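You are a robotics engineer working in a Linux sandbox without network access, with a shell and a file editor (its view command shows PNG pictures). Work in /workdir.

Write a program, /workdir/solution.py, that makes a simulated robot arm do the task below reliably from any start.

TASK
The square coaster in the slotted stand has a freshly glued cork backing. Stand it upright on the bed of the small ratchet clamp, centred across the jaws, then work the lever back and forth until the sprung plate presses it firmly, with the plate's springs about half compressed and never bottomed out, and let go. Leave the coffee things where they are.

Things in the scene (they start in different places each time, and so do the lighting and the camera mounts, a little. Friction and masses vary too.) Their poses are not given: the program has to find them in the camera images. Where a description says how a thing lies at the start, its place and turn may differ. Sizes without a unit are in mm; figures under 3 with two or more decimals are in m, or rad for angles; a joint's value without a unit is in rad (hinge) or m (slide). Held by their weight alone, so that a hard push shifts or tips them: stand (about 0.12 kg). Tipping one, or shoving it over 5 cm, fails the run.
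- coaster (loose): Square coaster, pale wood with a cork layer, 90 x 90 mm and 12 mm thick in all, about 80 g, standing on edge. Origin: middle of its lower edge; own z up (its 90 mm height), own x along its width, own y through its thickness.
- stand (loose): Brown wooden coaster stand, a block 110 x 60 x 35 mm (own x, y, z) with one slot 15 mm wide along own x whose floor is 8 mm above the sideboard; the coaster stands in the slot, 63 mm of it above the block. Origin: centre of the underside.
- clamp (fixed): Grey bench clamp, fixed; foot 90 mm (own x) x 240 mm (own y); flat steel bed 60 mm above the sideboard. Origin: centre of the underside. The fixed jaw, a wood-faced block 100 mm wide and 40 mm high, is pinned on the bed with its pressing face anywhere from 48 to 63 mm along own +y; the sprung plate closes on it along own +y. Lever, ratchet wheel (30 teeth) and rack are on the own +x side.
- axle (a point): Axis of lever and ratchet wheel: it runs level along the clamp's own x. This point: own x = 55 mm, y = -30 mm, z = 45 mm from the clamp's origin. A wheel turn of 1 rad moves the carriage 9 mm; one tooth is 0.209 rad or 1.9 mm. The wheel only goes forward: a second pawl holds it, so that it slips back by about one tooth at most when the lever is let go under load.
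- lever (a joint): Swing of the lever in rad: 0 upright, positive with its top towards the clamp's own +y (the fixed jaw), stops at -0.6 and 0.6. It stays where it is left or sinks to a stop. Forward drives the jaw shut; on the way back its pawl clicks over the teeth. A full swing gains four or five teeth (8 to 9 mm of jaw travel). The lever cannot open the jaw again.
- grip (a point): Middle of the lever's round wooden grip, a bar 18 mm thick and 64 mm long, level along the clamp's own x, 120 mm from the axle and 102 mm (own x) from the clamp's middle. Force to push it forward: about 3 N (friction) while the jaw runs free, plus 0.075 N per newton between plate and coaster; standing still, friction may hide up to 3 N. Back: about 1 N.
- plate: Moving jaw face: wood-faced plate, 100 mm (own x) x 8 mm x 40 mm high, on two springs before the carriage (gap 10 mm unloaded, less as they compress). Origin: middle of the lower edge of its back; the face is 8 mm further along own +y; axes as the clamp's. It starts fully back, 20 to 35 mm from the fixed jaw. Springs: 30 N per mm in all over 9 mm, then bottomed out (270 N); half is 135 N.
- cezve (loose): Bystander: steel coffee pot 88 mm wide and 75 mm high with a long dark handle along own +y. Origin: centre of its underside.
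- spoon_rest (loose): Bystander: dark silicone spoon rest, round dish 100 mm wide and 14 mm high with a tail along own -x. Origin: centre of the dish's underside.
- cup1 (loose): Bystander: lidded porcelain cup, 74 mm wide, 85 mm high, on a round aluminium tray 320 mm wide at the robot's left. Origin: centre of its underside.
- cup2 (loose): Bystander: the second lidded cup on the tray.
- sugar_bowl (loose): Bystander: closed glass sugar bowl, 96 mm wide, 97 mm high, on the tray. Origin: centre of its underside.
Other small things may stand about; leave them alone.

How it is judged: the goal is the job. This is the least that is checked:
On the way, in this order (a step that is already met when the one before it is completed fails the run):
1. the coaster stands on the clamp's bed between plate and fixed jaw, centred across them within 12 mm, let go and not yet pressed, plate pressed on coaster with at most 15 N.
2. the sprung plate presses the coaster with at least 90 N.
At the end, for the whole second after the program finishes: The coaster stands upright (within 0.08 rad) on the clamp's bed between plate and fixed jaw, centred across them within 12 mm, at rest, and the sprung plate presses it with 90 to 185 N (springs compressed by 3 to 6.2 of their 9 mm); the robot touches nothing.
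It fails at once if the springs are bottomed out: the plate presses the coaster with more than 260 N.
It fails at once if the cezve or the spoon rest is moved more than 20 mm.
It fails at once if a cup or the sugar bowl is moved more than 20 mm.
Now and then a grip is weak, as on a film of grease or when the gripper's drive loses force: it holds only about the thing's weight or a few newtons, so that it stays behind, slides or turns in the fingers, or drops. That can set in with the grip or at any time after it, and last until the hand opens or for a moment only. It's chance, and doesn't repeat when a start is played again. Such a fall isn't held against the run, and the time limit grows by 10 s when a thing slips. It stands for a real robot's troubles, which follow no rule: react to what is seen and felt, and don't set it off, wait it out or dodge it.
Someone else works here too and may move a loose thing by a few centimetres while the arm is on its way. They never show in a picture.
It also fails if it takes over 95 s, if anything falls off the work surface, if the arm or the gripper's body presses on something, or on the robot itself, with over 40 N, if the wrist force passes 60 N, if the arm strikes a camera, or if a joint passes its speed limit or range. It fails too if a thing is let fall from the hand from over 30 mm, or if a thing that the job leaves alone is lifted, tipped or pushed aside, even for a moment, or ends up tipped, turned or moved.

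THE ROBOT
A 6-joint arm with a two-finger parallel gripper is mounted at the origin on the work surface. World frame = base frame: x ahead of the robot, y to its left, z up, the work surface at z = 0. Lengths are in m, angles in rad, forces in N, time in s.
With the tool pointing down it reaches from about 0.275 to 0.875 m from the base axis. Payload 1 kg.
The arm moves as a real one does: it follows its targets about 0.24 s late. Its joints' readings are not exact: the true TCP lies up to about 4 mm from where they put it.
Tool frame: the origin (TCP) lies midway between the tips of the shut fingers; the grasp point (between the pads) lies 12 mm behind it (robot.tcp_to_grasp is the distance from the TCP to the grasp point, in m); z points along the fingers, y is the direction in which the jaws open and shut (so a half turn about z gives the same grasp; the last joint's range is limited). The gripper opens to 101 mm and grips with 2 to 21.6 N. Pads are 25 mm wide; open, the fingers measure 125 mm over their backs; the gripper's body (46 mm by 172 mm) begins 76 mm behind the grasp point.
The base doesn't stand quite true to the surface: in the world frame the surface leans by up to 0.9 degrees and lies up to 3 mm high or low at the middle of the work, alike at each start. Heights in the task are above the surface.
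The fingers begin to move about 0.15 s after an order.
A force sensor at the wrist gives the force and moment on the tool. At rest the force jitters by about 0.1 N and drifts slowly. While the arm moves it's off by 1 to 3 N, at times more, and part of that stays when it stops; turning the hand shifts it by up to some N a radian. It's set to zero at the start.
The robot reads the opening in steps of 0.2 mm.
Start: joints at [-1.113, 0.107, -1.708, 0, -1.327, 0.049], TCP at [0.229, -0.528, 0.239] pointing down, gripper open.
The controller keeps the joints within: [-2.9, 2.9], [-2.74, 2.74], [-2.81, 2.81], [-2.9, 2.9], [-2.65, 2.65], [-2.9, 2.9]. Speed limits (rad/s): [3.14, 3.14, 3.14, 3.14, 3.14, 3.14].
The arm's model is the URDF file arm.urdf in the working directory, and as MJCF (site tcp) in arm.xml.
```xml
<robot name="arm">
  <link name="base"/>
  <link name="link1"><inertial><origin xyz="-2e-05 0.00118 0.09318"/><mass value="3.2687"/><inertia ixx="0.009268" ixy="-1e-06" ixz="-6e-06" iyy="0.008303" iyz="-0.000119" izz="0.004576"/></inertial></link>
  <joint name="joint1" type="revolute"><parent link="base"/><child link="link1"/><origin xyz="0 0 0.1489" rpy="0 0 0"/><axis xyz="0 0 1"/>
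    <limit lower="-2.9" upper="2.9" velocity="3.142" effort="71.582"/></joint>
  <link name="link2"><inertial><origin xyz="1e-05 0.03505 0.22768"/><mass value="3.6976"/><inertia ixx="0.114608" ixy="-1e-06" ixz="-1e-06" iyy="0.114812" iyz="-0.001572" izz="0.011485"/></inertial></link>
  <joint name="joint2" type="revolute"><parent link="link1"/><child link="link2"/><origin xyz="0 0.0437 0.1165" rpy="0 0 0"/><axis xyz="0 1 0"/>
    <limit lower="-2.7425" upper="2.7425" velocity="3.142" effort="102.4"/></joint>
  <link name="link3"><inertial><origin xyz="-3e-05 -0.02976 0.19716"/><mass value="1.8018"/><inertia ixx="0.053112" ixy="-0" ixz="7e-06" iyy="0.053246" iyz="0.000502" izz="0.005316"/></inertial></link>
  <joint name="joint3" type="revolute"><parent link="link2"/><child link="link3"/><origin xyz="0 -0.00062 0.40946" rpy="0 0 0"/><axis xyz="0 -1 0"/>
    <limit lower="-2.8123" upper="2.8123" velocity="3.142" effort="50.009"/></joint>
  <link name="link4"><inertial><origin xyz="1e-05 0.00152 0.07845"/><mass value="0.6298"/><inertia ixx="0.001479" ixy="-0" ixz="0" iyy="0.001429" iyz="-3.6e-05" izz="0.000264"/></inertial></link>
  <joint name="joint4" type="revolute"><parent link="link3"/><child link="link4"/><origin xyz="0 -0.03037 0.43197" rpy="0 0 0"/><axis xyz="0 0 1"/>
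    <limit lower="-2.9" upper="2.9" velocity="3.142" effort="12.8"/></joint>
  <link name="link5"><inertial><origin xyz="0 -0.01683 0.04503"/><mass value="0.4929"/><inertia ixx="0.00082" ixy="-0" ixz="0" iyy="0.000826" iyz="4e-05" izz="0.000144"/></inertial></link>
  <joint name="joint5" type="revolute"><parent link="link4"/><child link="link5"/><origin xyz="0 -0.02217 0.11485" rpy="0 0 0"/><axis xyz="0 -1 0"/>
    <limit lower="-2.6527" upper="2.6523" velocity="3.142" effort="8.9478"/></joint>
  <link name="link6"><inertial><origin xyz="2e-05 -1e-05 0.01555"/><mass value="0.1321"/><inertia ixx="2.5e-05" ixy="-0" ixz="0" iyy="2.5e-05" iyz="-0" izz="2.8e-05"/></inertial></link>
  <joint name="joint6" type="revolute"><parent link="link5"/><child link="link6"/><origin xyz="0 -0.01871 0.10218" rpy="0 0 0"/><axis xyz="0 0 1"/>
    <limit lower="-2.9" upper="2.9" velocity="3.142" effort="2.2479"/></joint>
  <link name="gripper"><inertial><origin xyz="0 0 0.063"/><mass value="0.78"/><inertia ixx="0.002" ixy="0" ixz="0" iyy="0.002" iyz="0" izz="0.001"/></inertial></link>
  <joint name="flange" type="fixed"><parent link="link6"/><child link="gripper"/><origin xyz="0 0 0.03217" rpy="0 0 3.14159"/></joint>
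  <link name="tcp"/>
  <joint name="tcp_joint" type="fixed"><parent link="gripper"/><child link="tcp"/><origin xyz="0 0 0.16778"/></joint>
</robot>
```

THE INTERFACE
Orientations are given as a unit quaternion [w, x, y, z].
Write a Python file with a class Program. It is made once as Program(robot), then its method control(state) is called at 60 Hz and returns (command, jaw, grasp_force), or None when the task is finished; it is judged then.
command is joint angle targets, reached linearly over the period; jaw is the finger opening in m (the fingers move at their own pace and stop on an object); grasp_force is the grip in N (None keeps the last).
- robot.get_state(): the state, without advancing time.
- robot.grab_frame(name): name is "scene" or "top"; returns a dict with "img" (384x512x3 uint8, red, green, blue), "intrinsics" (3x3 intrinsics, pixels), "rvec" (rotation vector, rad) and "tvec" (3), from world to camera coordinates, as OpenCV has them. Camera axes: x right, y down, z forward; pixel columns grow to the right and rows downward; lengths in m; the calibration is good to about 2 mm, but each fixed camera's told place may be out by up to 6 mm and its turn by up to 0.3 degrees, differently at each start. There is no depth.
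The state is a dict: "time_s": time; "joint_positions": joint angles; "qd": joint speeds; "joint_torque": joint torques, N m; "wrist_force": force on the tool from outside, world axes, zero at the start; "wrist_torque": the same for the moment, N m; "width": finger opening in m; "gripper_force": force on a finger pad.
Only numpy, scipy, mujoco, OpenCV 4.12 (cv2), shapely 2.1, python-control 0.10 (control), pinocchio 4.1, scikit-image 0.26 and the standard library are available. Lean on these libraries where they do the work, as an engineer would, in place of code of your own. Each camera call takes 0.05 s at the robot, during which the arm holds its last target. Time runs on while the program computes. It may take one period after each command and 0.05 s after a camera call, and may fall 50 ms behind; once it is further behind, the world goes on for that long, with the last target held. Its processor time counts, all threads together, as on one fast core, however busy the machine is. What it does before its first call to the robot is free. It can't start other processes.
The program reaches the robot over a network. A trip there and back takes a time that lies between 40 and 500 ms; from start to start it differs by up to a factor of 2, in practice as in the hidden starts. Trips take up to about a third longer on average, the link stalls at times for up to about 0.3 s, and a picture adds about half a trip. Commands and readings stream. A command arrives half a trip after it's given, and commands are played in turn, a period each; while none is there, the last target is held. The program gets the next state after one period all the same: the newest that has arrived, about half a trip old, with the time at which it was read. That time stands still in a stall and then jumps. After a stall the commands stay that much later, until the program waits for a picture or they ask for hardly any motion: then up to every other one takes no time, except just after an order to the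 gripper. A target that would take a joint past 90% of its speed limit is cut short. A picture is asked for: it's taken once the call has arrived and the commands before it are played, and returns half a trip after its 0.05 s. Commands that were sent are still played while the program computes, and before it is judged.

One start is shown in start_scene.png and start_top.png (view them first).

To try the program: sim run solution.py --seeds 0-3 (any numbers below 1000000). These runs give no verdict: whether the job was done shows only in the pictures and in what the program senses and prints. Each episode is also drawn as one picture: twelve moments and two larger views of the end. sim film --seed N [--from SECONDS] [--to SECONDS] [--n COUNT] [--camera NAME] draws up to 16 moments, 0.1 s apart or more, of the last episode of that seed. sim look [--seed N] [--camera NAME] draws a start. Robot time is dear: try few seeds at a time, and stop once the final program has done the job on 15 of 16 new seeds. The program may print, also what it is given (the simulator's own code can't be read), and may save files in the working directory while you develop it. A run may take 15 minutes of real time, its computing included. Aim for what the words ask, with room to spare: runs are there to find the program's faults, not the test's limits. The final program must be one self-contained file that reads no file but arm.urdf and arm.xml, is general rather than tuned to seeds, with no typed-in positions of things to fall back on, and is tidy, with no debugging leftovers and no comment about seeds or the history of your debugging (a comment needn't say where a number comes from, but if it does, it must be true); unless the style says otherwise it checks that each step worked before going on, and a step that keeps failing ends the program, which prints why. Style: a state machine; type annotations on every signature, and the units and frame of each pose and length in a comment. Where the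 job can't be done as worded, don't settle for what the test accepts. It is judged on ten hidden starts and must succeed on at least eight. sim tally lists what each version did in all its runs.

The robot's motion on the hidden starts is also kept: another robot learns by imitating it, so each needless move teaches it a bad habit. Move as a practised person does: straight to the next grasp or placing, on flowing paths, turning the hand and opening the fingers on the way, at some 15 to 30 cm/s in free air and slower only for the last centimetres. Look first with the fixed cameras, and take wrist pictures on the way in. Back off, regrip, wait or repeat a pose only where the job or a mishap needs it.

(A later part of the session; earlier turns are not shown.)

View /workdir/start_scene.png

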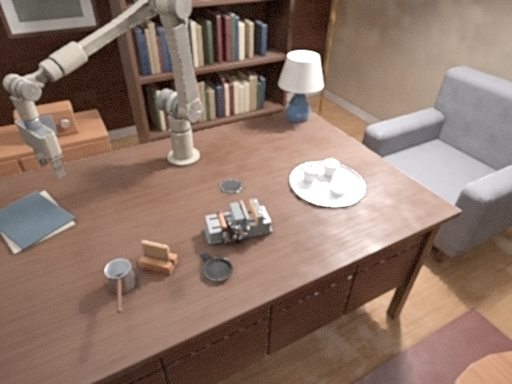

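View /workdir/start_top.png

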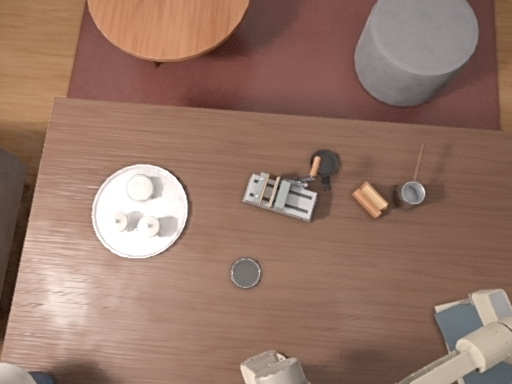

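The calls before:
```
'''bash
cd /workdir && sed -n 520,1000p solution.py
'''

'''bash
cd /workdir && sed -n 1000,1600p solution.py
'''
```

```text
        return Stand(on_surface(values), values[3], values[4], skew)

    def model(values: Array, view: View) -> list[Block]:
        stand = stand_of(values)
        return moved(stand.blocks(), stand.skew) if view is scene else stand.blocks()

    steps, spreads = [MM, MM, 0.025, MM, 0.015], [0.02, 0.02, 0.3, 0.005, 0.02]
    values = fit([top], model, np.r_[place, 0, 0], steps, spreads, 10)
    blocks = model(values, scene)
    skew = scene.level_move(np.r_[values[:2], 0.04], Patch(scene, blocks).best_shift(blocks, 5))
    return stand_of(fit([top, scene], model, np.r_[values, skew[:2]],
                        steps + [MM, MM], spreads + [0.02, 0.02]))


def stand_move(stand: Stand, before: View, now: View) -> tuple[float, Array]:
    """Likeness (up to 1) and move (m, seen frame) of the stand between two scene pictures."""
    reach = 26                     # px
    pixels = now.project(vertices(stand.blocks())).reshape(-1, 2)
    (left, upper), (right, lower) = pixels.min(0).astype(int) - 2, pixels.max(0).astype(int) + 4

    def yellowness(view: View, margin: int) -> Array:
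        size = (right - left + 2 * margin, lower - upper + 2 * margin)
        lab = to_lab(cv2.getRectSubPix(view.rgb, size,
                                       ((left + right - 1) / 2, (upper + lower - 1) / 2)))
        return lab[..., 2] - 0.5 * lab[..., 1]

    likeness = cv2.matchTemplate(yellowness(now, reach), yellowness(before, 0), cv2.TM_CCOEFF_NORMED)
    _, best, _, where = cv2.minMaxLoc(likeness)
    return best, now.level_move(point(stand.frame, (0, 0, 0.04)), np.array(where) - reach)


def measure_hand(scene: View, top: View | None, opening: float) -> Array:
    """The hand offset (m, seen minus world). Without the top picture its z is taken as about 0."""
    def model(offset: Array, view: View) -> list[Block]:
        return arm_blocks(view, offset, opening)

    housing = point(scene.links[-1], (0, 0, -0.13))
    blocks = model(np.zeros(3), scene)
    start = scene.level_move(housing, Patch(scene, blocks).best_shift(blocks, 5))
    offset = fit([scene], model, start, [MM] * 3, [0.02, 0.02, 0.0002], 5)
    if top is None:
        return offset
    # The top picture says where on the scene camera's ray the housing is.
    ray = (scene.eye - housing) / (scene.eye[2] - housing[2])
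    patch = Patch(top, model(offset, top))
    offset = min((offset + height * ray for height in np.arange(-6, 9, 2) * MM),
                 key=lambda candidate: patch.misfit(model(candidate, top)))
    offset = fit([top, scene], model, offset, [MM] * 3, [0.003] * 3, 2)
    return fit([top], model, offset, [MM] * 3, [0.0015, 0.0015, 0.0001], 3)


def slipped(held: Array, slip: Array) -> Array:
    """Coaster pose (tool frame) after a slip along tool x and z (m) and round the pads (rad)."""
    return (pose((slip[0], 0, slip[1] - PAD_DEPTH), (0, slip[2], 0))
            @ pose((0, 0, PAD_DEPTH)) @ held)


def measure_slip(views: Sequence[View], offset: Array, opening: float, held: Array,
                 around: Callable[[View], list[Block]]) -> Array:
    """How the coaster has slipped (see `slipped`) from its expected pose (tool frame)."""
    others = {view: hiding(arm_blocks(view, offset, opening) + around(view)) for view in views}

    def model(slip: Array, view: View) -> list[Block]:
        return [coaster_block(pose(offset) @ view.links[-1] @ slipped(held, slip)), *others[view]]

    patches = [Patch(view, model(np.zeros(3), view)) for view in views]
    start = min((np.array([0, 0, turn]) for turn in np.linspace(-0.3, 0.3, 7)),
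                key=lambda slip: sum(patch.misfit(model(slip, patch.view)) for patch in patches))
    return fit(views, model, start, [MM, MM, 0.02], [0.004, 0.004, 0.1])


def outline(view: View, blocks: Sequence[Block], margin: int = 0) -> Array:
    """Mask of the pixels that the blocks take, grown by a margin (px)."""
    mask = np.zeros(view.rgb.shape[:2], np.uint8)
    for pixels in view.project(vertices(blocks)):
        cv2.fillConvexPoly(mask, cv2.convexHull(np.round(pixels * 16).astype(np.int32)), 1, shift=4)
    return cv2.dilate(mask, np.ones((2 * margin + 1,) * 2)) > 0


def wood_evidence(view: View) -> Array:
    """For each pixel, from -1 (no pale wood) to 1 (pale wood), in light and in shade."""
    lab = to_lab(cv2.GaussianBlur(view.rgb, (3, 3), 0.7))
    board = np.median(view.sample(lab, plan_cells(0.0)[WORK_AREA][::7]), 0)
    light = (lab[..., 0] + 16) / (board[0] + 16)
    yellower = (lab[..., 2] - lab[..., 1] - light * (board[2] - board[1])) / np.minimum(light, 1)
    return np.clip((yellower - 3) / 1.5, -1, 1 - greyness(lab))


def coaster_evidence(view: View, arm: Sequence[Block], stand: Stand, clamp: Clamp) -> Array:
    """As `wood_evidence`, but 0 where the arm or some other wooden thing is."""
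    evidence = wood_evidence(view)
    other = cv2.dilate(wood_evidence(view.earlier), np.ones((3, 3))) > 0
    other &= ~outline(view, [coaster_block(stand.coaster)], 2)
    other |= outline(view, [*stand.blocks()[:-1], clamp.blocks(view)[-1]], 1)
    evidence[(other & (evidence > 0)) | outline(view, arm, 3)] = 0
    return evidence


def support(view: View, evidence: Array, block: Block) -> tuple[float, float]:
    """Sums of the evidence for and against that lies within a block's outline."""
    pixels = view.project(vertices([block])[0])
    corner = np.maximum(pixels.min(0).astype(int), 0)
    window = evidence[corner[1]:corner[1] + 64, corner[0]:corner[0] + 64]
    if not window.size:
        return 0.0, 0.0
    mask = np.zeros(window.shape, np.uint8)
    hull = cv2.convexHull(np.round((pixels - corner) * 16).astype(np.int32))
    values = window[cv2.fillConvexPoly(mask, hull, 1, shift=4) > 0]
    return float(values[values > 0].sum()), float(-values[values < 0].sum())


def is_in_slot(scene: View, stand: Stand) -> bool:
    """Whether the coaster sticks out of the stand."""
    evidence = wood_evidence(scene) * ~outline(scene, stand.blocks()[:-1], 1)
    in_favour, against = support(scene, evidence, coaster_block(stand.coaster, 0.03))
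    return in_favour > max(15, 2.5 * against)


def find_in_clamp(views: Sequence[View], evidence: Sequence[Array], clamp: Clamp) -> Array | None:
    """The coaster's x and y (m) and lean (rad) from the seat, if it is between the jaws."""
    def coaster_at(values: Array) -> Array:
        return clamp.seat @ pose((values[0], values[1], 0), (values[2], 0, 0))

    def sums(values: Array) -> Array:
        block = coaster_block(coaster_at(values), JAW_TOP - BED + 0.004)
        return np.sum([support(*pair, block) for pair in zip(views, evidence)], 0)

    play = (clamp.jaw - PLATE_FACE - THICKNESS) / 2
    stances = [(y, 0.0) for y in (-play, 0, play)] + [
        (side * play * share, side * play * (1 + share) / (JAW_TOP - BED))
        for side in (-1, 1) for share in (0, 1)]
    start = max((np.array([x, *stance]) for x in np.arange(-0.04, 0.041, 0.005) for stance in stances),
                key=lambda values: sums(values) @ (1, -1))
    in_favour, against = sums(start)
    above = Block(clamp.seat, (-65, 65), (-80, 80), (40, 60))
    nearby = sum(support(*pair, above)[0] for pair in zip(views, evidence))
    if in_favour < max(40, 1.5 * against, 0.6 * nearby):
        return None
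    jaws = {view: hiding(clamp.blocks(view)[7:]) for view in views}
    return fit(views, lambda values, view: [coaster_block(coaster_at(values)), *jaws[view]],
               start, [MM, MM, 0.02], [0.005, 0.003, 0.1])


def find_fallen(views: Sequence[View], evidence: Sequence[Array],
                around: Callable[[View], list[Block]]) -> Array | None:
    """Pose (seen frame) of the coaster wherever and however it lies, if it is to be seen."""
    def coaster_at(values: Array) -> Array:
        """From its middle (m), heading, slope and spin in its own plane (rad)."""
        frame = pose(values[:3])
        frame[:3, :3] = Rotation.from_euler("ZXY", (values[3], values[4] - np.pi / 2,
                                                    values[5])).as_matrix()
        return frame @ pose((0, 0, -SIDE / 2))

    def cost(values: Array) -> float:
        block = coaster_block(coaster_at(values))
        sunk = max(0.0, -vertices([block])[0, :, 2].min()) / MM
        return 10 * sunk + sum(np.dot(support(*pair, block), (-1, 1)) for pair in zip(views, evidence))

    # The middle is where both cameras see a patch of coaster.
    cells = np.concatenate([plan_cells(z)[WORK_AREA] for z in (0.006, 0.025, 0.045, 0.075, 0.106)])
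    patches = [view.sample(cv2.GaussianBlur(np.maximum(values, 0), (0, 0), 6), cells)
               for view, values in zip(views, evidence)]
    middle = cells[(patches[0] * (patches[1] + 0.1)).argmax()]
    steps = np.diag([0.008, 0.008, 0.008, 0.15, 0.15, 0.15])
    results = []
    for slope in (0.0, 0.45, 0.9, np.pi / 2):
        start = min((np.r_[middle, heading, slope, 0] for heading in np.arange(16) * np.pi / 8),
                    key=cost)
        results.append(optimize.minimize(cost, start, method="Nelder-Mead", options={
            "initial_simplex": np.r_[[start], start + steps], "maxfev": 200}))
    best = min(results, key=lambda result: result.fun)
    if best.fun > -120:
        return None
    rough = coaster_at(best.x) @ pose((0, 0, SIDE / 2))
    others = {view: hiding(around(view)) for view in views}

    def refined(values: Array) -> Array:
        return rough @ pose(values[:3], values[3:]) @ pose((0, 0, -SIDE / 2))

    found = refined(fit(views, lambda values, view: [coaster_block(refined(values)), *others[view]],
                        np.zeros(6), [MM] * 3 + [0.025] * 3, [0.006] * 3 + [0.15] * 3, 12))
    middle = point(found, (0, 0, SIDE / 2))
    if abs(found[2, 1]) < np.cos(0.2) or middle[2] > 0.018:
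        return pose(max(0.0, -vertices([coaster_block(found)])[0, :, 2].min()) * UP) @ found
    # So low and so nearly level, it lies flat on the surface.
    ray = views[0].eye - middle
    middle += ray * (THICKNESS / 2 - middle[2]) / ray[2]
    flat = on_surface((*middle[:2], np.arctan2(found[1, 0], found[0, 0])))
    return flat @ pose((0, -SIDE / 2, THICKNESS / 2), (-np.pi / 2, 0, 0))


# ---------------------------------------------------------------------------------------------
# Grasps

@dataclass
class Grasp:
    coaster: Array                 # pose, seen frame
    held: Array                    # pose of the coaster, tool frame
    opening: float                 # m, of the fingers on the way in
    skew: Array                    # m, the scene camera's skew here
    in_slot: bool = False

    @property
    def by_edges(self) -> bool:
        """Whether the pads bear on two edges of the coaster and not on its faces."""
        return abs(self.held[1, 0]) > 0.5

    @property
    def tool(self) -> Array:
        """Tool pose, seen frame."""
        return self.coaster @ np.linalg.inv(self.held)


def both_ways(tool: Array) -> list[Array]:
    """Coaster poses (tool frame) for a tool pose (coaster frame) and for its half turn."""
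    return [np.linalg.inv(tool), np.linalg.inv(tool @ HALF_TURN)]


PINCHES = both_ways(pose((0, 0, SIDE - GRASP_DEPTH)) @ POINT_DOWN)


def edge_holds(slant: float) -> list[Array]:
    """Coaster poses (tool frame), held by its side edges above the height of the jaws.

    The hand is on the coaster's +y side, slanted (rad) from its face's normal towards its top.
    """
    cos, sin = np.cos(slant), np.sin(slant)
    tool = pose((0, min(0.0, PAD_HALF_WIDTH * sin - THICKNESS / 2 - 0.004),
                 JAW_TOP - BED + 0.011 + PAD_HALF_WIDTH * cos))
    tool[:3, :3] = np.transpose([(0, sin, -cos), (1, 0, 0), (0, -cos, -sin)])
    return both_ways(tool)


def grasps_of_fallen(coaster: Array, skew: Array) -> list[Grasp]:
    """All grasps from above of the coaster at a pose (seen frame), whichever edge ends on top."""
    centre = pose((0, 0, SIDE / 2))
    grasps = []
    for quarter in range(4):
        for flip in (np.eye(4), HALF_TURN):
            frame = (coaster @ centre @ pose(rotvec=(0, quarter * np.pi / 2, 0)) @ flip
                     @ np.linalg.inv(centre))
            if frame[2, 2] > np.cos(0.4):
                grasps += [Grasp(frame, held, OPEN, skew) for held in PINCHES]
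            grasps += [Grasp(frame, held, WIDE_OPEN, skew)
                       for slant in np.radians([25, 45, 65, 90]) for held in edge_holds(slant)]
    return [grasp for grasp in grasps if -grasp.tool[2, 2] > np.cos(0.95)]


def crowding(grasp: Grasp, solids: Sequence[Block], top: View, grey: Array) -> float:
    """How much of the open hand would be in the surface, in solids or over grey things."""
    pad = grasp.opening / 2
    fingers = product((-PAD_HALF_WIDTH, 0, PAD_HALF_WIDTH), (-pad - 0.012, -pad, pad, pad + 0.012),
                      np.linspace(-0.09, 0, 10))
    housing = product((-0.023, 0, 0.023), np.linspace(-0.086, 0.086, 11), (-0.09, -0.13, -0.17))
    points = point(grasp.tool, [*fingers, *housing])
    count = (points[:, 2] < -0.009).sum() * 5 + (top.sample(grey, points) & (points[:, 2] < 0.1)).sum() / 5
    for block in solids:
        own = point(np.linalg.inv(block.frame), points) / MM
        low, high = np.transpose([block.x, block.y, block.z])
        count += ((own > low - 3) & (own < high + 3)).all(1).sum()
    return float(count)


# ---------------------------------------------------------------------------------------------
# Motion

class Arm:
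    """Kinematics; all poses are of the TCP or a link in the world frame."""
    LIMITS = np.array([2.9, 2.74, 2.81, 2.9, 2.65, 2.9]) - 0.05     # rad

    def __init__(self) -> None:
        self.model = mujoco.MjModel.from_xml_path("arm.xml")
        self.data = mujoco.MjData(self.model)

    def links(self, joints: Array) -> list[Array]:
        """Poses of the forearm, the wrist link after it and the tool."""
        self.data.qpos[:] = joints
        mujoco.mj_kinematics(self.model, self.data)
        result = []
        for part in (self.data.body("link3"), self.data.body("link4"), self.data.site("tcp")):
            result.append(np.eye(4))
            result[-1][:3] = np.c_[part.xmat.reshape(3, 3), part.xpos]
        return result

    def tool(self, joints: Array) -> Array:
        return self.links(joints)[-1]

    def solve(self, goal: Array, joints: Array) -> Array:
        """Joint angles (rad) for a tool pose close to that of `joints`."""
        jacobian = np.zeros((6, 6))
        for _ in range(3):
            tool = self.tool(joints)
            mujoco.mj_comPos(self.model, self.data)
            mujoco.mj_jacSite(self.model, self.data, jacobian[:3], jacobian[3:], 0)
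            error = np.r_[goal[:3, 3] - tool[:3, 3], turn_between(tool, goal)]
            joints = joints + np.linalg.solve(jacobian.T @ jacobian + 1e-5 * np.eye(6),
                                              jacobian.T @ error)
        return np.clip(joints, -self.LIMITS, self.LIMITS)

    def travel(self, joints: Array, goal: Array) -> tuple[float, Array]:
        """Joint travel (rad, infinite if out of range) straight to a pose, and the joints there."""
        start, total = self.tool(joints), 0.0
        turn = turn_between(start, goal)
        for share in np.linspace(0.125, 1, 8):
            between = pose(rotvec=share * turn) @ start
            between[:3, 3] = start[:3, 3] + share * (goal[:3, 3] - start[:3, 3])
            joints, before = self.solve(between, joints), joints
            total += abs(joints - before).sum()
            if (abs(joints) > self.LIMITS - 0.1).any():
                return np.inf, joints
        return total, joints


def flowing_path(start: Array, via: Sequence[Array], goal: Array, speed: float = FAST,
                 turning: tuple[float, float] = (0.0, 0.85),
                 slow_for: float = 0.0) -> Generator[Array, None, None]:
    """Tool poses (world), one a period, on a curve that rounds the points `via` (m, world).

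    The hand turns during the share `turning` of the way and is SLOW for the last `slow_for` m.
    """
    points = np.array([start[:3, 3], *via, goal[:3, 3]])
    degree = min(2, len(points) - 1)
    knots = np.r_[[0] * degree, np.linspace(0, 1, len(points) - degree + 1), [1] * degree]
    curve = BSpline(knots, points, degree)(np.linspace(0, 1, 200))
    lengths = np.linalg.norm(np.diff(curve, axis=0), axis=1) + 1e-9
    way = np.r_[0, np.cumsum(lengths)]
    share = np.clip((way / way[-1] - turning[0]) / (turning[1] - turning[0]), 0, 1)
    share = share * share * (3 - 2 * share)
    turn = turn_between(start, goal)
    efforts = np.maximum(lengths, 0.2 * np.linalg.norm(turn) * np.diff(share))     # m
    bends = np.linalg.norm(np.diff(np.diff(curve, axis=0) / lengths[:, None], axis=0), axis=1)
    limits = np.r_[0, np.minimum(speed, np.sqrt(ACCELERATION * lengths[1:] / (bends + 1e-9))), 0]
    limits = np.where(way[-1] - way < slow_for, np.minimum(limits, SLOW), limits)
    spent = np.r_[0, np.cumsum(efforts)]
    speeds = np.sqrt((limits**2 + 2 * ACCELERATION * abs(spent[:, None] - spent)).min(1))
    times = np.r_[0, np.cumsum(2 * efforts / (speeds[1:] + speeds[:-1]))]
    for time in np.arange(PERIOD, times[-1] + PERIOD, PERIOD):
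        result = pose(rotvec=np.interp(time, times, share) * turn) @ start
        result[:3, 3] = [np.interp(time, times, axis) for axis in curve.T]
        yield result


# ---------------------------------------------------------------------------------------------
# Ratchet

class Ratchet:
    """Works out from the push on the lever where the plate meets the coaster and the pawl clicks.

    The push is friction, a ripple from the holding pawl and, after contact, the springs' ramp.
    Angles are in rad: wheel = lever + TOOTH * the teeth that the lever has gone back over.
    """
    SLIP_BACK = 0.028              # rad from a click back to where the pawl holds the wheel
    # The pawl's ripple (N) against the angle since its click, as the mechanism has it.
    RIPPLE = ((0.0, 0.018, 0.07, 0.10, 0.15, 0.191, TOOTH), (0.0, -0.8, -0.5, 0.15, 0.3, 0.7, 0.0))
    CLICKS = 0.03 + np.linspace(-0.06, 0.06, 13)       # lever angles at which a click may lie
    FRICTION = np.array([4.5, -1.5])                   # N and N/rad, before anything is felt
    FRICTION_WEIGHT = np.array([0.3, 2.0])

    def __init__(self, lever: float, free_turn: float) -> None:
        """From the lever's first angle and the wheel's turn to contact, as the pictures have it."""
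        self.contacts = lever + np.arange(max(free_turn - 0.7, 0.5), free_turn + 1.1, 0.008)
        self.contact = self.earliest_contact = float(self.contacts[0])
        self.click = float(self.CLICKS.mean())
        self.teeth = 0
        self.samples: list[tuple[float, float, float]] = []     # lever, wheel, push (N)
        self.stroke: list[tuple[float, float]] = []             # lever, push (N)

    def add(self, lever: float, push: float) -> None:
        """Take in the push (N) at a lever angle while the wheel is being driven forward."""
        if self.stroke and lever < self.stroke[-1][0] + 0.006:
            return
        self.stroke.append((lever, push))
        levers, pushes = np.array([(angle, force) for angle, _, force in self.samples]
                                  + self.stroke).T
        terms = np.c_[np.ones_like(levers), levers]
        gram = terms.T @ terms + np.diag(self.FRICTION_WEIGHT**2)
        solver = np.linalg.solve(gram, terms.T)
        ripples = np.interp((levers[:, None] - self.CLICKS) % TOOTH, *self.RIPPLE)
        rest = (pushes - terms @ self.FRICTION)[:, None] - ripples
        rest_left = rest - terms @ (solver @ rest)
        click_costs = (rest * rest_left).sum(0) + ((self.CLICKS - self.CLICKS.mean()) / 0.025) ** 2
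        fits = []
        # The count of teeth may be one out; a clearly better fit corrects it.
        for teeth in (self.teeth, self.teeth - 1, self.teeth + 1):
            wheels = np.array([wheel for _, wheel, _ in self.samples]
                              + [angle + teeth * TOOTH for angle, _ in self.stroke])
            ramps = LEVER_RATIO * LOAD_PER_RAD * np.maximum(wheels[:, None] - self.contacts, 0)
            ramp_costs = (ramps * (ramps - terms @ (solver @ ramps))).sum(0)
            costs = ramp_costs[:, None] - 2 * ramps.T @ rest_left + click_costs
            fits.append((costs.min() + 12 * (teeth != self.teeth), teeth, costs))
        _, self.teeth, costs = min(fits, key=lambda entry: entry[0])
        self.click = float(self.CLICKS[costs.min(0).argmin()])
        self.contact = float(self.contacts[costs.min(1).argmin()])
        self.earliest_contact = float(self.contacts[np.argmax(costs.min(1) < costs.min() + 0.5)])

    def load(self, lever: float) -> float:
        """Force on the coaster (N) with the wheel driven to a lever angle of this stroke."""
        felt_to = max([wheel for _, wheel, _ in self.samples[-1:]]
                      + [angle + self.teeth * TOOTH for angle, _ in self.stroke[-1:]], default=-1.0)
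        if self.contact > felt_to - 0.03:
            return 0.0
        return LOAD_PER_RAD * max(lever + self.teeth * TOOTH - self.contact, 0.0)

    def ideal(self) -> float:
        """The earliest lever angle, in this stroke, at which the load may be the wanted one."""
        return self.earliest_contact + LOAD_WANTED / LOAD_PER_RAD - self.teeth * TOOTH

    def last_click(self) -> float:
        """Lever angle, in this stroke, of the click after which the load is nearest the wanted."""
        return self.click + TOOTH * round((self.ideal() + self.SLIP_BACK - self.click) / TOOTH)

    def swung_back(self, front: float, back: float) -> None:
        """Start a new stroke after the lever has gone back from one angle to another."""
        if self.load(front) > 50:
            front -= (front - self.click) % TOOTH + self.SLIP_BACK
        self.samples += [(angle, angle + self.teeth * TOOTH, push) for angle, push in self.stroke]
        self.stroke = []
        self.teeth += max(int((front - back - self.SLIP_BACK) // TOOTH), 0)


# ---------------------------------------------------------------------------------------------
# The state machine

class State(enum.Enum):
    SURVEY = enum.auto()
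    APPROACH = enum.auto()
    DESCEND = enum.auto()
    CLOSE = enum.auto()
    CARRY = enum.auto()
    INSERT = enum.auto()
    RELEASE = enum.auto()
    TAKE_LEVER = enum.auto()
    PUSH = enum.auto()
    PULL = enum.auto()
    EASE_OFF = enum.auto()
    LEAVE = enum.auto()
    FIND_COASTER = enum.auto()
    FIND_LEVER = enum.auto()
    DONE = enum.auto()


class GiveUp(Exception):
    """The job cannot be done; the message says why."""


Step = Generator[None, None, State]        # yields once a period and returns the next state
Motion = Generator[None, None, bool]       # returns whether it ran to its end

SWING = 0.52                       # rad either side of upright, clear of the stops
SWING_SPEED, CREEP_SPEED = 1.25, 0.25      # rad/s
SWING_ACCELERATION = 5.0           # rad/s^2
PAST_CLICK = 0.055                 # rad
MOST_PUSH = 21.5                   # N at the grip, well short of bottoming the springs
UNREAD_FLEX = 0.0023               # rad per N of push that the joint readings do not show
ARM_YIELD = 0.015                  # rad per N of load at the grip that the hand stays behind


class Program:
    def __init__(self, robot: Any) -> None:
        self.robot = robot
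        self.arm = Arm()
        self.clamp_finder = RectangleFinder(0.095, 0.230)
        self.stand_finder = RectangleFinder(0.110, 0.064)
        self.tries: Counter[str] = Counter()
        self.first_views: dict[str, View] = {}
        self.clamp: Clamp
        self.stand: Stand
        self.stand_view: View                      # scene picture that shows `stand` as it is
        self.grasp: Grasp
        self.ratchet: Ratchet | None = None
        self.offset = np.zeros(3)                  # m, hand offset: seen minus world
        self.measured_at_clamp = False             # whether `offset` holds at the clamp
        self.lever_hand = np.eye(4)                # tool orientation at the upright lever
        self.swing = 0.0                           # rad, commanded to the hand at the lever
        self.reached = 0.0                         # rad, furthest the lever got in this stroke
        self.stroke_start = 0.0                    # rad, where the lever began this stroke
        self.lead = 0.0                            # rad of `swing` that the arm's yield takes up
        self.set_down_well = False                 # the bed was felt at the expected height
        self.force_zero = np.zeros(3)              # N, world

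        self.reading = robot.get_state()
```

```text
        self.reading = robot.get_state()
        self.forces = deque([self.reading["wrist_force"]], maxlen=4)
        self.stale = 0                             # periods without a new reading
        self.joints = np.array(self.reading["joint_positions"])    # rad, commanded
        self.target = self.arm.tool(self.joints)   # commanded tool pose, world
        self.jaw = WIDE_OPEN                       # m, commanded
        self.state = State.SURVEY
        self.machine = self.run()

    def control(self, state: dict[str, Any]) -> tuple[Array, float, float] | None:
        self.stale = self.stale + 1 if state["time_s"] <= self.reading["time_s"] else 0
        if not self.stale:
            self.reading = state
            self.forces.append(state["wrist_force"])
        try:
            next(self.machine)
        except StopIteration:
            return None
        return self.joints, self.jaw, GRIP_FORCE

    def run(self) -> Generator[None, None, None]:
        steps: dict[State, Callable[[], Step]] = {
            State.SURVEY: self.survey, State.APPROACH: self.approach, State.DESCEND: self.descend,
            State.CLOSE: self.close,
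            State.CARRY: self.carry, State.INSERT: self.insert, State.RELEASE: self.release,
            State.TAKE_LEVER: self.take_lever, State.PUSH: self.push, State.PULL: self.pull,
            State.EASE_OFF: self.ease_off, State.LEAVE: self.leave,
            State.FIND_COASTER: self.find_coaster, State.FIND_LEVER: self.find_lever_again}
        try:
            while self.state is not State.DONE:
                self.state = yield from steps[self.state]()
        except GiveUp as reason:
            print(f"Gave up in {self.state.name}: {reason}")

    def setback(self, what: str, limit: int = ATTEMPTS) -> None:
        """Note a failed step, and give up when it keeps failing."""
        self.tries[what] += 1
        if self.tries[what] >= limit:
            raise GiveUp(f"{what}, {limit} times")
        print(f"{self.reading['time_s']:.1f} s: {what}")

    # -- senses

    @property
    def tool(self) -> Array:
        """Measured tool pose, world."""
        return self.arm.tool(self.reading["joint_positions"])

    @property
    def force(self) -> Array:
        """Force on the tool since it was last zeroed, N in the world frame."""
        return np.mean(self.forces, 0) - self.force_zero

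    def zero_force(self) -> None:
        self.force_zero = np.mean(self.forces, 0)

    def holding(self) -> bool:
        """Whether the finger opening is that of the coaster, as it was gripped."""
        size = SIDE if self.grasp.by_edges else THICKNESS
        return abs(self.reading["width"] - size) < 0.004

    def look(self, skew: Array) -> list[View]:
        """The top and the scene picture, the latter with its skew (m) at the place of interest."""
        views = []
        for name in ("top", "scene"):
            view = View(self.robot.grab_frame(name), self.first_views.get(name))
            self.reading = self.robot.get_state()
            age = 0.05             # s between the exposure and the reading that comes with it
            view.links = self.arm.links(self.reading["joint_positions"] - age * self.reading["qd"])
            views.append(view)
        views[1].skew = skew
        self.forces.extend([self.reading["wrist_force"]] * self.forces.maxlen)
        return views

    def in_world(self, seen: Array) -> Array:
        """World pose of a pose in the seen frame."""
        return pose(-self.offset) @ seen

    # -- motion

    def command(self, target: Array) -> None:
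        """Send the tool to a pose (world) in the coming period."""
        self.target = target
        self.joints = self.arm.solve(target, self.joints)

    def follow(self, path: Iterable[Array], stop: Callable[[], bool] = lambda: False,
               feeling: bool = False) -> Motion:
        """Follow tool poses (world). A move that feels its way waits while the link stalls."""
        for target in path:
            while feeling and self.stale > 2:
                yield
            if stop():
                return False
            before = self.joints
            self.command(target)
            periods = int(abs(self.joints - before).max() / (JOINT_SPEED * PERIOD)) + 1
            for self.joints in np.linspace(before, self.joints, periods + 1)[1:]:
                yield
        return True

    def wait(self, seconds: float, until: Callable[[], bool] = lambda: False) -> Motion:
        """Hold still for a time on the robot's clock."""
        end = self.reading["time_s"] + seconds
        while self.reading["time_s"] < end:
            if until():
                return False
            yield
        return True

    def arrived(self, tolerance: float = 0.003) -> bool:
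        """Whether the tool is within a distance (m) of its target."""
        return np.linalg.norm(self.tool[:3, 3] - self.target[:3, 3]) < tolerance

    def nearer(self, *options: Array) -> Array:
        """Of equivalent tool poses (world), the one that needs the least joint travel."""
        return min(options, key=lambda option: self.arm.travel(self.joints, option)[0])

    def rise(self, height: float) -> Motion:
        """Move the tool straight up by a height (m) from where it is."""
        goal = self.target.copy()
        goal[2, 3] = self.tool[2, 3] + height
        return self.follow(flowing_path(self.target, [], goal))

    # -- states

    def survey(self) -> Step:
        """Find the clamp, and the coaster in its stand, with the arm still out of the way."""
        while True:
            top, scene = self.look(np.zeros(3))
            clamp_contrast, clamp_place = self.clamp_finder.find(clampness(top.plan(0.04)))
            stand_contrast, stand_place = self.stand_finder.find(woodness(top.plan(0.022)))
            if min(clamp_contrast, stand_contrast) > 0.4:
                break
            self.setback("the clamp or the stand is not to be seen")
            yield
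        self.first_views = {"top": top, "scene": scene}
        self.clamp = measure_clamp(top, scene, clamp_place)
        self.stand, self.stand_view = measure_stand(top, scene, stand_place), scene
        self.aim_at_slot()
        return State.APPROACH

    def aim_at_upright(self, coaster: Array, opening: float, skew: Array, in_slot: bool) -> None:
        """Choose the pinch, with an opening (m), of the coaster standing at a pose (seen frame)."""
        self.grasp = min((Grasp(coaster, held, opening, skew, in_slot) for held in PINCHES),
                         key=lambda grasp: self.arm.travel(self.joints, grasp.tool)[0])

    def aim_at_slot(self) -> None:
        pads = point(self.stand.coaster, (0, 0, SIDE - GRASP_DEPTH + PAD_DEPTH))
        coaster = self.stand.frame.copy()
        coaster[:3, 3] = *pads[:2], SLOT_FLOOR
        self.aim_at_upright(coaster, OPEN, self.stand.skew, True)

    def grasp_pose(self, back: float = 0.0) -> Array:
        """Tool pose (world) of the grasp, or a distance (m) back from it along the fingers."""
        return self.in_world(self.grasp.tool) @ pose((0, 0, -back))

    def arm_in(self, view: View) -> list[Block]:
        return arm_blocks(view, self.offset, self.reading["width"])

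    def check_slot(self, views: Sequence[View]) -> bool:
        """Follow the stand if it has been moved, and aim at the coaster if that is in it."""
        old, scene = self.stand, views[1]
        scene.skew = old.skew
        likeness, move = stand_move(old, self.stand_view, scene)
        if likeness > 0.965 and np.linalg.norm(move) < 0.002:
            self.aim_at_slot()
            return True
        if likeness < 0.5:
            return False
        arms = {view: hiding(self.arm_in(view)) for view in views}

        def stand_of(values: Array) -> Stand:
            return replace(old, frame=on_surface(values), along=values[3], lean=values[4])

        start = np.r_[old.frame[:2, 3] + move[:2], np.arctan2(old.frame[1, 0], old.frame[0, 0]),
                      old.along, old.lean]
        stand = stand_of(fit(views, lambda values, view: stand_of(values).blocks() + arms[view], start,
                             [MM, MM, 0.025, MM, 0.015], [0.01, 0.01, 0.3, 0.003, 0.02], 12))
        if not is_in_slot(scene, stand):
            self.stand = replace(old, frame=stand_of(start).frame) if likeness > 0.8 else old
            return False
        self.stand, self.stand_view = stand, scene
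        self.aim_at_slot()
        return True

    def approach(self) -> Step:
        """Go above the coaster; there measure the hand and see if anything has been moved."""
        self.jaw = self.grasp.opening
        above = self.grasp_pose(STAND_OFF)
        drop = np.clip(0.6 * (self.target[2, 3] - above[2, 3]), 0.01, 0.06)
        if not self.grasp.in_slot:
            drop = max(self.target[2, 3] - above[2, 3], 0.03)
        yield from self.follow(flowing_path(self.target, [above[:3, 3] + drop * UP], above))
        if not self.grasp.in_slot:
            yield from self.wait(0.5, self.arrived)
        top, scene = self.look(self.grasp.skew)
        # Over the stand, the forearm hides the hand from the top camera.
        self.offset = measure_hand(scene, None if self.grasp.in_slot else top, self.reading["width"])
        self.measured_at_clamp = False
        if self.grasp.in_slot:
            contrast, lever = find_lever(top, self.clamp.frame)
            if contrast > 0.35 and abs(lever - self.clamp.lever) > 0.06:
                self.clamp.lever = lever
            if not self.check_slot([top, scene]):
                self.setback("the coaster is no longer where it was")
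                return State.FIND_COASTER
        return State.DESCEND

    def descend(self) -> Step:
        """Come down round the coaster with open fingers."""
        goal, by_edges = self.grasp_pose(), self.grasp.by_edges
        via = [self.grasp_pose(STAND_OFF - nearer)[:3, 3] for nearer in (0.008, 0.028)]
        self.zero_force()

        def felt() -> bool:
            return self.force @ goal[:3, 2] < (-4 if by_edges else -7)

        path = flowing_path(self.target, via, goal, 0.15, (0.0, 0.4), 0.03 * by_edges)
        if (yield from self.follow(path, felt, feeling=True)) and by_edges:
            yield from self.wait(LAG + 0.2, felt)
        if felt():
            # Beside a lying coaster the fingertips are meant to reach what it lies on.
            if not by_edges or np.linalg.norm(self.tool[:3, 3] - goal[:3, 3]) > 0.0095:
                self.setback("a finger landed on something")
                return State.FIND_COASTER
            yield from self.rise(0.001)
            yield from self.wait(LAG)
            self.grasp.held = np.linalg.inv(self.tool) @ self.in_world(self.grasp.coaster)
        return State.CLOSE

    def close(self) -> Step:
        """Close the fingers on the coaster."""
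        self.jaw = 0.0
        if (yield from self.wait(1.4, lambda: self.holding() and self.reading["gripper_force"] > 0.5)):
            self.setback("the fingers did not close on the coaster")
            return State.FIND_COASTER
        return State.CARRY

    def seat_pose(self, grasp: Grasp, height: float = 0.0, across: float = 0.0) -> Array:
        """Tool pose (world) that has the coaster above its seat and across the gap from it (m)."""
        seat = self.in_world(self.clamp.seat) @ pose((0, across, height))
        to_tool = np.linalg.inv(grasp.held)
        if grasp.by_edges:         # the slanted hand has room only on the fixed jaw's side
            return seat @ to_tool
        return self.nearer(seat @ to_tool, seat @ HALF_TURN @ to_tool)

    def carry(self) -> Step:
        """Lift the coaster and bring it above the gap, inside the lever or else over it."""
        gripped, goal = self.target, self.seat_pose(self.grasp, CARRY_HEIGHT - BED)
        start = gripped[:3, 3]
        clamp = self.in_world(self.clamp.frame)
        level = np.r_[start[:2], goal[2, 3] + 0.01]
        origin, end = (point(np.linalg.inv(clamp), place) for place in (level, goal[:3, 3]))
        gate = np.array([-0.03, grip_centre(self.clamp.lever)[1] - 0.06, origin[2]])
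        via = [start + 0.01 * UP]
        if self.grasp.in_slot and origin[1] < gate[1]:
            via.append(level)
            if np.interp(gate[1], (origin[1], end[1]), (origin[0], end[0])) > gate[0]:
                via.append(point(clamp, gate))
        elif self.grasp.by_edges or np.linalg.norm(origin - end) > 0.05:
            via += [level + 0.06 * UP, goal[:3, 3] + 0.07 * UP]

        def feeble() -> bool:
            """The grip has lost its force while the coaster is still down in its place."""
            return (self.reading["gripper_force"] < GRIP_FORCE / 2
                    and 0.001 < self.target[2, 3] - start[2] < 0.022)

        path = flowing_path(self.target, via, goal, turning=(0.2, 0.8))
        if (yield from self.follow(path, lambda: feeble() or not self.holding())):
            return State.INSERT
        if self.holding():
            self.setback("the grip is weak")
            self.jaw = self.grasp.opening
            yield from self.follow(flowing_path(self.target, [], gripped))
            yield from self.wait(0.6, lambda: not self.holding())
            return State.CLOSE
        self.setback("the coaster slipped out of the fingers")
        return State.FIND_COASTER

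    def insert(self) -> Step:
        """Measure the hand against the clamp, then lower the coaster until the bed is felt."""
        grasp = self.grasp
        yield from self.wait(0.5, lambda: self.arrived(0.003 if grasp.by_edges else 0.012))
        top, scene = self.look(self.clamp.skew)
        self.offset = measure_hand(scene, top, self.reading["width"])
        self.measured_at_clamp = True
        if grasp.by_edges and self.holding():
            # Pads on its edges do not square the coaster as pads on its faces do.
            slip = measure_slip([top, scene], self.offset, SIDE, grasp.held,
                                lambda view: self.clamp.blocks(view)[-2:])
            grasp.held = slipped(grasp.held, slip)
            if abs(slip[2]) > 0.12:
                self.setback("the coaster has turned in the fingers")
                hover = self.seat_pose(grasp, CARRY_HEIGHT - BED)
                yield from self.follow(flowing_path(self.target, [], hover))
                return State.INSERT
        across = (0, -0.004, 0.004, -0.008, 0.008)[self.tries["the coaster missed the gap"]]
        seat = self.seat_pose(grasp, 0.0, across)
        via = [seat[:3, 3] + (JAW_TOP - BED + height) * UP for height in (0.025, 0.008)]
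        self.zero_force()

        def felt() -> bool:
            return self.force[2] > 3.0 or not self.holding()

        path = flowing_path(self.target, via, pose(-0.002 * UP) @ seat, 0.12, (0.0, 0.35), 0.05)
        if (yield from self.follow(path, felt, feeling=True)):
            path = flowing_path(self.target, [], pose(-0.008 * UP) @ seat, 0.012)
            if (yield from self.follow(path, felt, feeling=True)):
                yield from self.wait(LAG, felt)
        if not self.holding():
            self.setback("the coaster slipped out of the fingers")
            return State.FIND_COASTER
        height = self.tool[2, 3] - seat[2, 3]
        if height > JAW_TOP - BED - 0.008:
            self.setback("the coaster missed the gap")
            yield from self.rise(0.025)
            return State.INSERT
        self.set_down_well = felt() and abs(height) < 0.005 and grasp.in_slot
        return State.RELEASE

    def release(self) -> Step:
        """Take the pressure off the bed and open the fingers."""
        yield from self.rise(0.0)
        self.jaw = WIDE_OPEN if self.grasp.by_edges else OPEN
        if (yield from self.wait(1.0, lambda: not self.holding())):
            raise GiveUp("the fingers do not open")
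        return State.TAKE_LEVER if self.set_down_well else State.FIND_COASTER

    def lever_pose(self, swing: float, clear: float = 0.0) -> Array:
        """Tool pose (world) in line with the lever at a swing (rad), `clear` (m) off its grip."""
        lever = pose((GRIP_X, AXLE_Y, AXLE_Z), (-swing, 0, 0))
        tcp = pose((0, 0, LEVER_LENGTH - PAD_DEPTH - 0.002 + clear))
        return self.in_world(self.clamp.frame) @ lever @ tcp @ self.lever_hand

    def take_lever(self) -> Step:
        """Rise clear of the coaster, come down over the grip and close the fingers round it."""
        clamp = self.in_world(self.clamp.frame)
        upright = self.nearer(*(clamp @ pose(grip_centre(0.0)) @ POINT_DOWN @ turn
                                for turn in (np.eye(4), HALF_TURN)))
        self.lever_hand[:3, :3] = clamp[:3, :3].T @ upright[:3, :3]
        self.swing = self.clamp.lever
        start, goal = self.target[:3, 3], self.lever_pose(self.swing)
        level = clamp[2, 3] + AXLE_Z + LEVER_LENGTH + GRIP_RADIUS + 0.02
        via = [np.r_[start[:2], height] for height in (level - 0.03, level) if height > start[2]]
        via += [self.lever_pose(self.swing, clear)[:3, 3] for clear in (0.06, 0.02)]
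        self.jaw = OPEN

        def blocked() -> bool:
            return (self.force @ goal[:3, 2] < -10
                    and np.linalg.norm(self.tool[:3, 3] - goal[:3, 3]) < 0.035)

        self.zero_force()
        if (yield from self.follow(flowing_path(self.target, via, goal, 0.25, (0.3, 0.85)), blocked)):
            self.jaw = CAGE
            yield from self.wait(1.0, lambda: blocked() or self.reading["width"] < CAGE + 0.02)
        if blocked():
            self.setback("a finger landed on the lever")
            return State.FIND_LEVER
        self.zero_force()
        if self.ratchet is None:
            self.ratchet = Ratchet(self.swing, (self.clamp.jaw - PLATE_FACE - THICKNESS) / FEED)
        elif self.ratchet.stroke:
            self.ratchet.swung_back(self.reached, self.swing)
        self.stroke_start = self.reached = self.swing
        return State.PUSH if self.swing < 0.2 else State.PULL

    def feel_lever(self) -> tuple[float, float]:
        """The lever's swing (rad) and the push on it (N) while the rear pad drives it forward."""
        if np.linalg.norm(self.force) > 35:
            raise GiveUp("the lever is jammed")
        rear_pad = self.lever_hand[1, 1] * (GRIP_RADIUS - self.reading["width"] / 2)
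        grip = point(np.linalg.inv(self.in_world(self.clamp.frame)) @ self.tool,
                     (0, rear_pad, -PAD_DEPTH))
        # The reading is the mean of both pads, and the other one is clear of the grip.
        push = 2 * self.reading["gripper_force"]
        return float(np.arctan2(grip[1] - AXLE_Y, grip[2] - AXLE_Z)) - UNREAD_FLEX * push, push

    def feel_stroke(self) -> float:
        """Tell the ratchet what is felt as the lever drives the wheel; returns its swing (rad)."""
        angle, push = self.feel_lever()
        if self.reached == -np.inf and angle > self.stroke_start + 0.15:
            return angle           # the arm is still on its way back
        self.reached = max(self.reached, angle)
        # The driving pawl bites within a tooth; under load, the push shows at once that it has.
        load = self.ratchet.load(angle)
        driving = (angle > self.stroke_start + TOOTH + 0.04 if load < 50
                   else push > 3 + LEVER_RATIO * (load - 20) or angle > self.stroke_start + 1.5 * TOOTH)
        if driving and angle == self.reached and angle < SWING and push > 0.3:
            self.ratchet.add(angle, push)
        return angle

    def swing_to(self, swing: float) -> None:
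        """Command a swing (rad). Under load the arm yields, so a part of it goes straight ahead."""
        lead = 0.0                 # rad
        for _ in range(5):
            lead = ARM_YIELD * LEVER_RATIO * self.ratchet.load(swing - lead)
        self.lead += np.clip(lead - self.lead, -0.3 * PERIOD, 0.3 * PERIOD)
        ahead = pose((0, self.lever_hand[1, 1] * self.lead * LEVER_LENGTH, 0))
        self.swing = swing
        self.command(self.lever_pose(swing - self.lead) @ ahead)

    def push(self) -> Step:
        """One forward stroke: to the end of the swing, or just past the tooth that is wanted."""
        ratchet, rate = self.ratchet, 0.0
        past = PAST_CLICK + 0.03 * self.tries["the pawl did not catch the tooth"]
        sent = deque([self.swing], maxlen=round(LAG / PERIOD))
        while True:
            if self.stale > 2:
                yield
                continue
            angle, click = self.feel_stroke(), ratchet.last_click()
            if self.reached == -np.inf:
                angle = self.stroke_start
            # Where the lever will stop if the command stops now.
            heading = angle + (self.swing - sent[0]) * (0.75 if ratchet.load(angle) else 1.0)
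            pressing = ratchet.load(click) > 0
            wanted = max(((click if pressing else ratchet.ideal()) + past - heading) / 0.25,
                         CREEP_SPEED)
            if self.reached > self.stroke_start + 0.45 and not ratchet.stroke:
                self.setback("the lever is not between the fingers")
                return State.FIND_LEVER
            if ratchet.contact == ratchet.contacts[-1] and ratchet.load(angle):
                raise GiveUp("the plate does not meet the coaster")
            if self.feel_lever()[1] > MOST_PUSH:
                return State.EASE_OFF
            if pressing and click < SWING:
                if heading > click + past and angle > click:
                    return State.EASE_OFF
                wanted *= heading < click + past
            else:
                end = SWING + 0.025 + ARM_YIELD * LEVER_RATIO * ratchet.load(SWING)
                if self.swing >= end:
                    return State.PULL
                wanted = min(wanted, np.sqrt(2 * SWING_ACCELERATION * (end - self.swing)))
            change = SWING_ACCELERATION * PERIOD
            rate = min(np.clip(wanted, rate - 1.5 * change, rate + change), SWING_SPEED)
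            self.swing_to(self.swing + rate * PERIOD)
            sent.append(self.swing)
            yield

    def swing_back(self, end: float, speed: float,
                   watch: Callable[[], object]) -> Generator[None, None, None]:
        """Move the hand back along the lever's arc to a swing (rad) at a speed (rad/s)."""
        rate = 0.0
        while self.swing > end:
            watch()
            rate = min(speed, rate + SWING_ACCELERATION * PERIOD,
                       np.sqrt(2 * SWING_ACCELERATION * (self.swing - end)))
            self.swing_to(self.swing - rate * PERIOD)
            yield

    def pull(self) -> Step:
        """Swing the lever back over the teeth."""
        end = -SWING - 0.015 + self.ratchet.click - Ratchet.CLICKS.mean()
        yield from self.swing_back(end, SWING_SPEED, self.feel_stroke)
        self.stroke_start = end + 0.025
        self.ratchet.swung_back(self.reached, self.stroke_start)
        self.reached = -np.inf
        return State.PUSH

    def ease_off(self) -> Step:
        """Let the holding pawl take the load, and check from where it does how large that is."""
        felt = []
        click = self.ratchet.last_click()

        def note() -> bool:
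            felt.append(self.feel_lever())
            return felt[-1][1] < 1.5

        yield from self.swing_back(click - 0.09, 0.9, note)
        yield from self.wait(LAG + 0.1, note)
        while felt[-1][1] >= 1.5 and self.swing > -SWING:
            yield from self.swing_back(self.swing - 0.1, 0.9, note)
            yield from self.wait(LAG, note)
        rest = next((angle for angle, push in felt if push < 1.5), felt[-1][0])
        load = self.ratchet.load(rest)
        print(f"The plate presses with about {load:.0f} N.")
        if load < LOAD_RANGE[0]:
            self.setback("the pawl did not catch the tooth")
            return State.PUSH
        return State.LEAVE

    def leave(self) -> Step:
        """Open the fingers and rise clear of the lever."""
        self.jaw = OPEN
        yield from self.wait(0.1)
        yield from self.follow(flowing_path(self.target, [], self.lever_pose(self.swing, 0.07)))
        yield from self.wait(1.0, lambda: self.arrived(0.02))
        return State.DONE

    def step_aside(self, far: bool = False) -> Generator[None, None, None]:
        """Take the arm up and out of the cameras' sight of where the hand is."""
        start = self.target[:3, 3]
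        bearing = -1.15 if far else max(np.arctan2(start[1], start[0]) - 0.6, -1.15)
        aside = pose(rotvec=(0, 0, bearing)) @ pose((0.45, 0, 0.26))
        goal = self.nearer(*(aside @ pose(rotvec=(0, 0, quarter * np.pi / 2)) @ POINT_DOWN
                             for quarter in range(4)))
        via = [start + 0.01 * UP, np.r_[start[:2], max(start[2] + 0.02, 0.28)]]
        yield from self.follow(flowing_path(self.target, via, goal, turning=(0.25, 1.0)))

    def find_coaster(self) -> Step:
        """After a mishap or a doubtful placing, see where the coaster is and go on from there."""
        self.jaw = max(self.jaw, self.grasp.opening)
        if self.holding() or self.reading["gripper_force"] > 0.5:
            yield from self.wait(0.3)
        away = self.target[:3, 3] - self.grasp_pose()[:3, 3]
        if self.grasp.in_slot and np.linalg.norm(away[:2]) < 0.1:
            if away[2] < STAND_OFF - 0.005:
                yield from self.follow(flowing_path(self.target, [], pose(
                    (STAND_OFF - away[2]) * UP) @ self.target))
            if self.check_slot(self.look(self.stand.skew)):
                return State.DESCEND
        yield from self.step_aside(far=self.tries["the coaster is not to be seen"] > 0)
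        views = self.look(self.stand.skew)
        if self.check_slot(views):
            return State.APPROACH

        views[1].skew = self.clamp.skew
        evidence = [coaster_evidence(view, self.arm_in(view), self.stand, self.clamp)
                    for view in views]
        stance = find_in_clamp(views, evidence, self.clamp)
        if stance is not None:
            if abs(stance[0]) < 0.007 and abs(stance[2]) < 0.15 and self.measured_at_clamp:
                return State.TAKE_LEVER
            self.setback("the coaster is not yet square in the clamp")
            self.aim_at_upright(self.clamp.seat @ pose((stance[0], 0, 0)), 0.085, self.clamp.skew, False)
            return State.APPROACH

        def around(view: View) -> list[Block]:
            return self.arm_in(view) + self.stand.blocks()[:-1] + self.clamp.blocks(view)

        views[1].skew = (self.clamp.skew + self.stand.skew) / 2
        coaster = find_fallen(views, evidence, around)
        if coaster is None:
            self.setback("the coaster is not to be seen", 3)
            return State.FIND_COASTER
        self.aim_at_fallen(coaster, *views)
        return State.APPROACH

    def aim_at_fallen(self, coaster: Array, top: View, scene: View) -> None:
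        """Choose the roomiest grasp of the coaster (pose, seen frame) that can also be placed."""
        solids = self.stand.blocks()[:-1] + self.clamp.blocks(top)
        grey = (greyness(to_lab(top.rgb)) > 0.5) & ~outline(top, solids + self.arm_in(top), 1)

        def awkwardness(grasp: Grasp) -> float:
            return crowding(grasp, solids, top, grey) + 6 * (1 + grasp.tool[2, 2]) + 3 * grasp.by_edges

        def cost(grasp: Grasp) -> float:
            there, joints = self.arm.travel(self.joints, grasp.tool)
            onward, _ = self.arm.travel(joints, self.seat_pose(grasp))
            return awkwardness(grasp) + 0.3 * (there + onward)

        grasps = sorted(grasps_of_fallen(coaster, scene.skew), key=awkwardness)[:12]
        best = min(grasps, key=cost, default=None)
        if best is None or cost(best) > 40:
            raise GiveUp("the coaster has fallen where the hand cannot take it")
        self.grasp = best

    def find_lever_again(self) -> Step:
        """Let go of the lever, and see from aside where it stands."""
        self.jaw = OPEN
        yield from self.follow(flowing_path(self.target, [], self.target @ pose((0, 0, -0.05))))
        yield from self.step_aside()
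        contrast, self.clamp.lever = find_lever(self.look(self.clamp.skew)[0], self.clamp.frame)
        if contrast < 0.2:
            raise GiveUp("the lever is not to be seen")
        self.lead = 0.0
        return State.TAKE_LEVER
```

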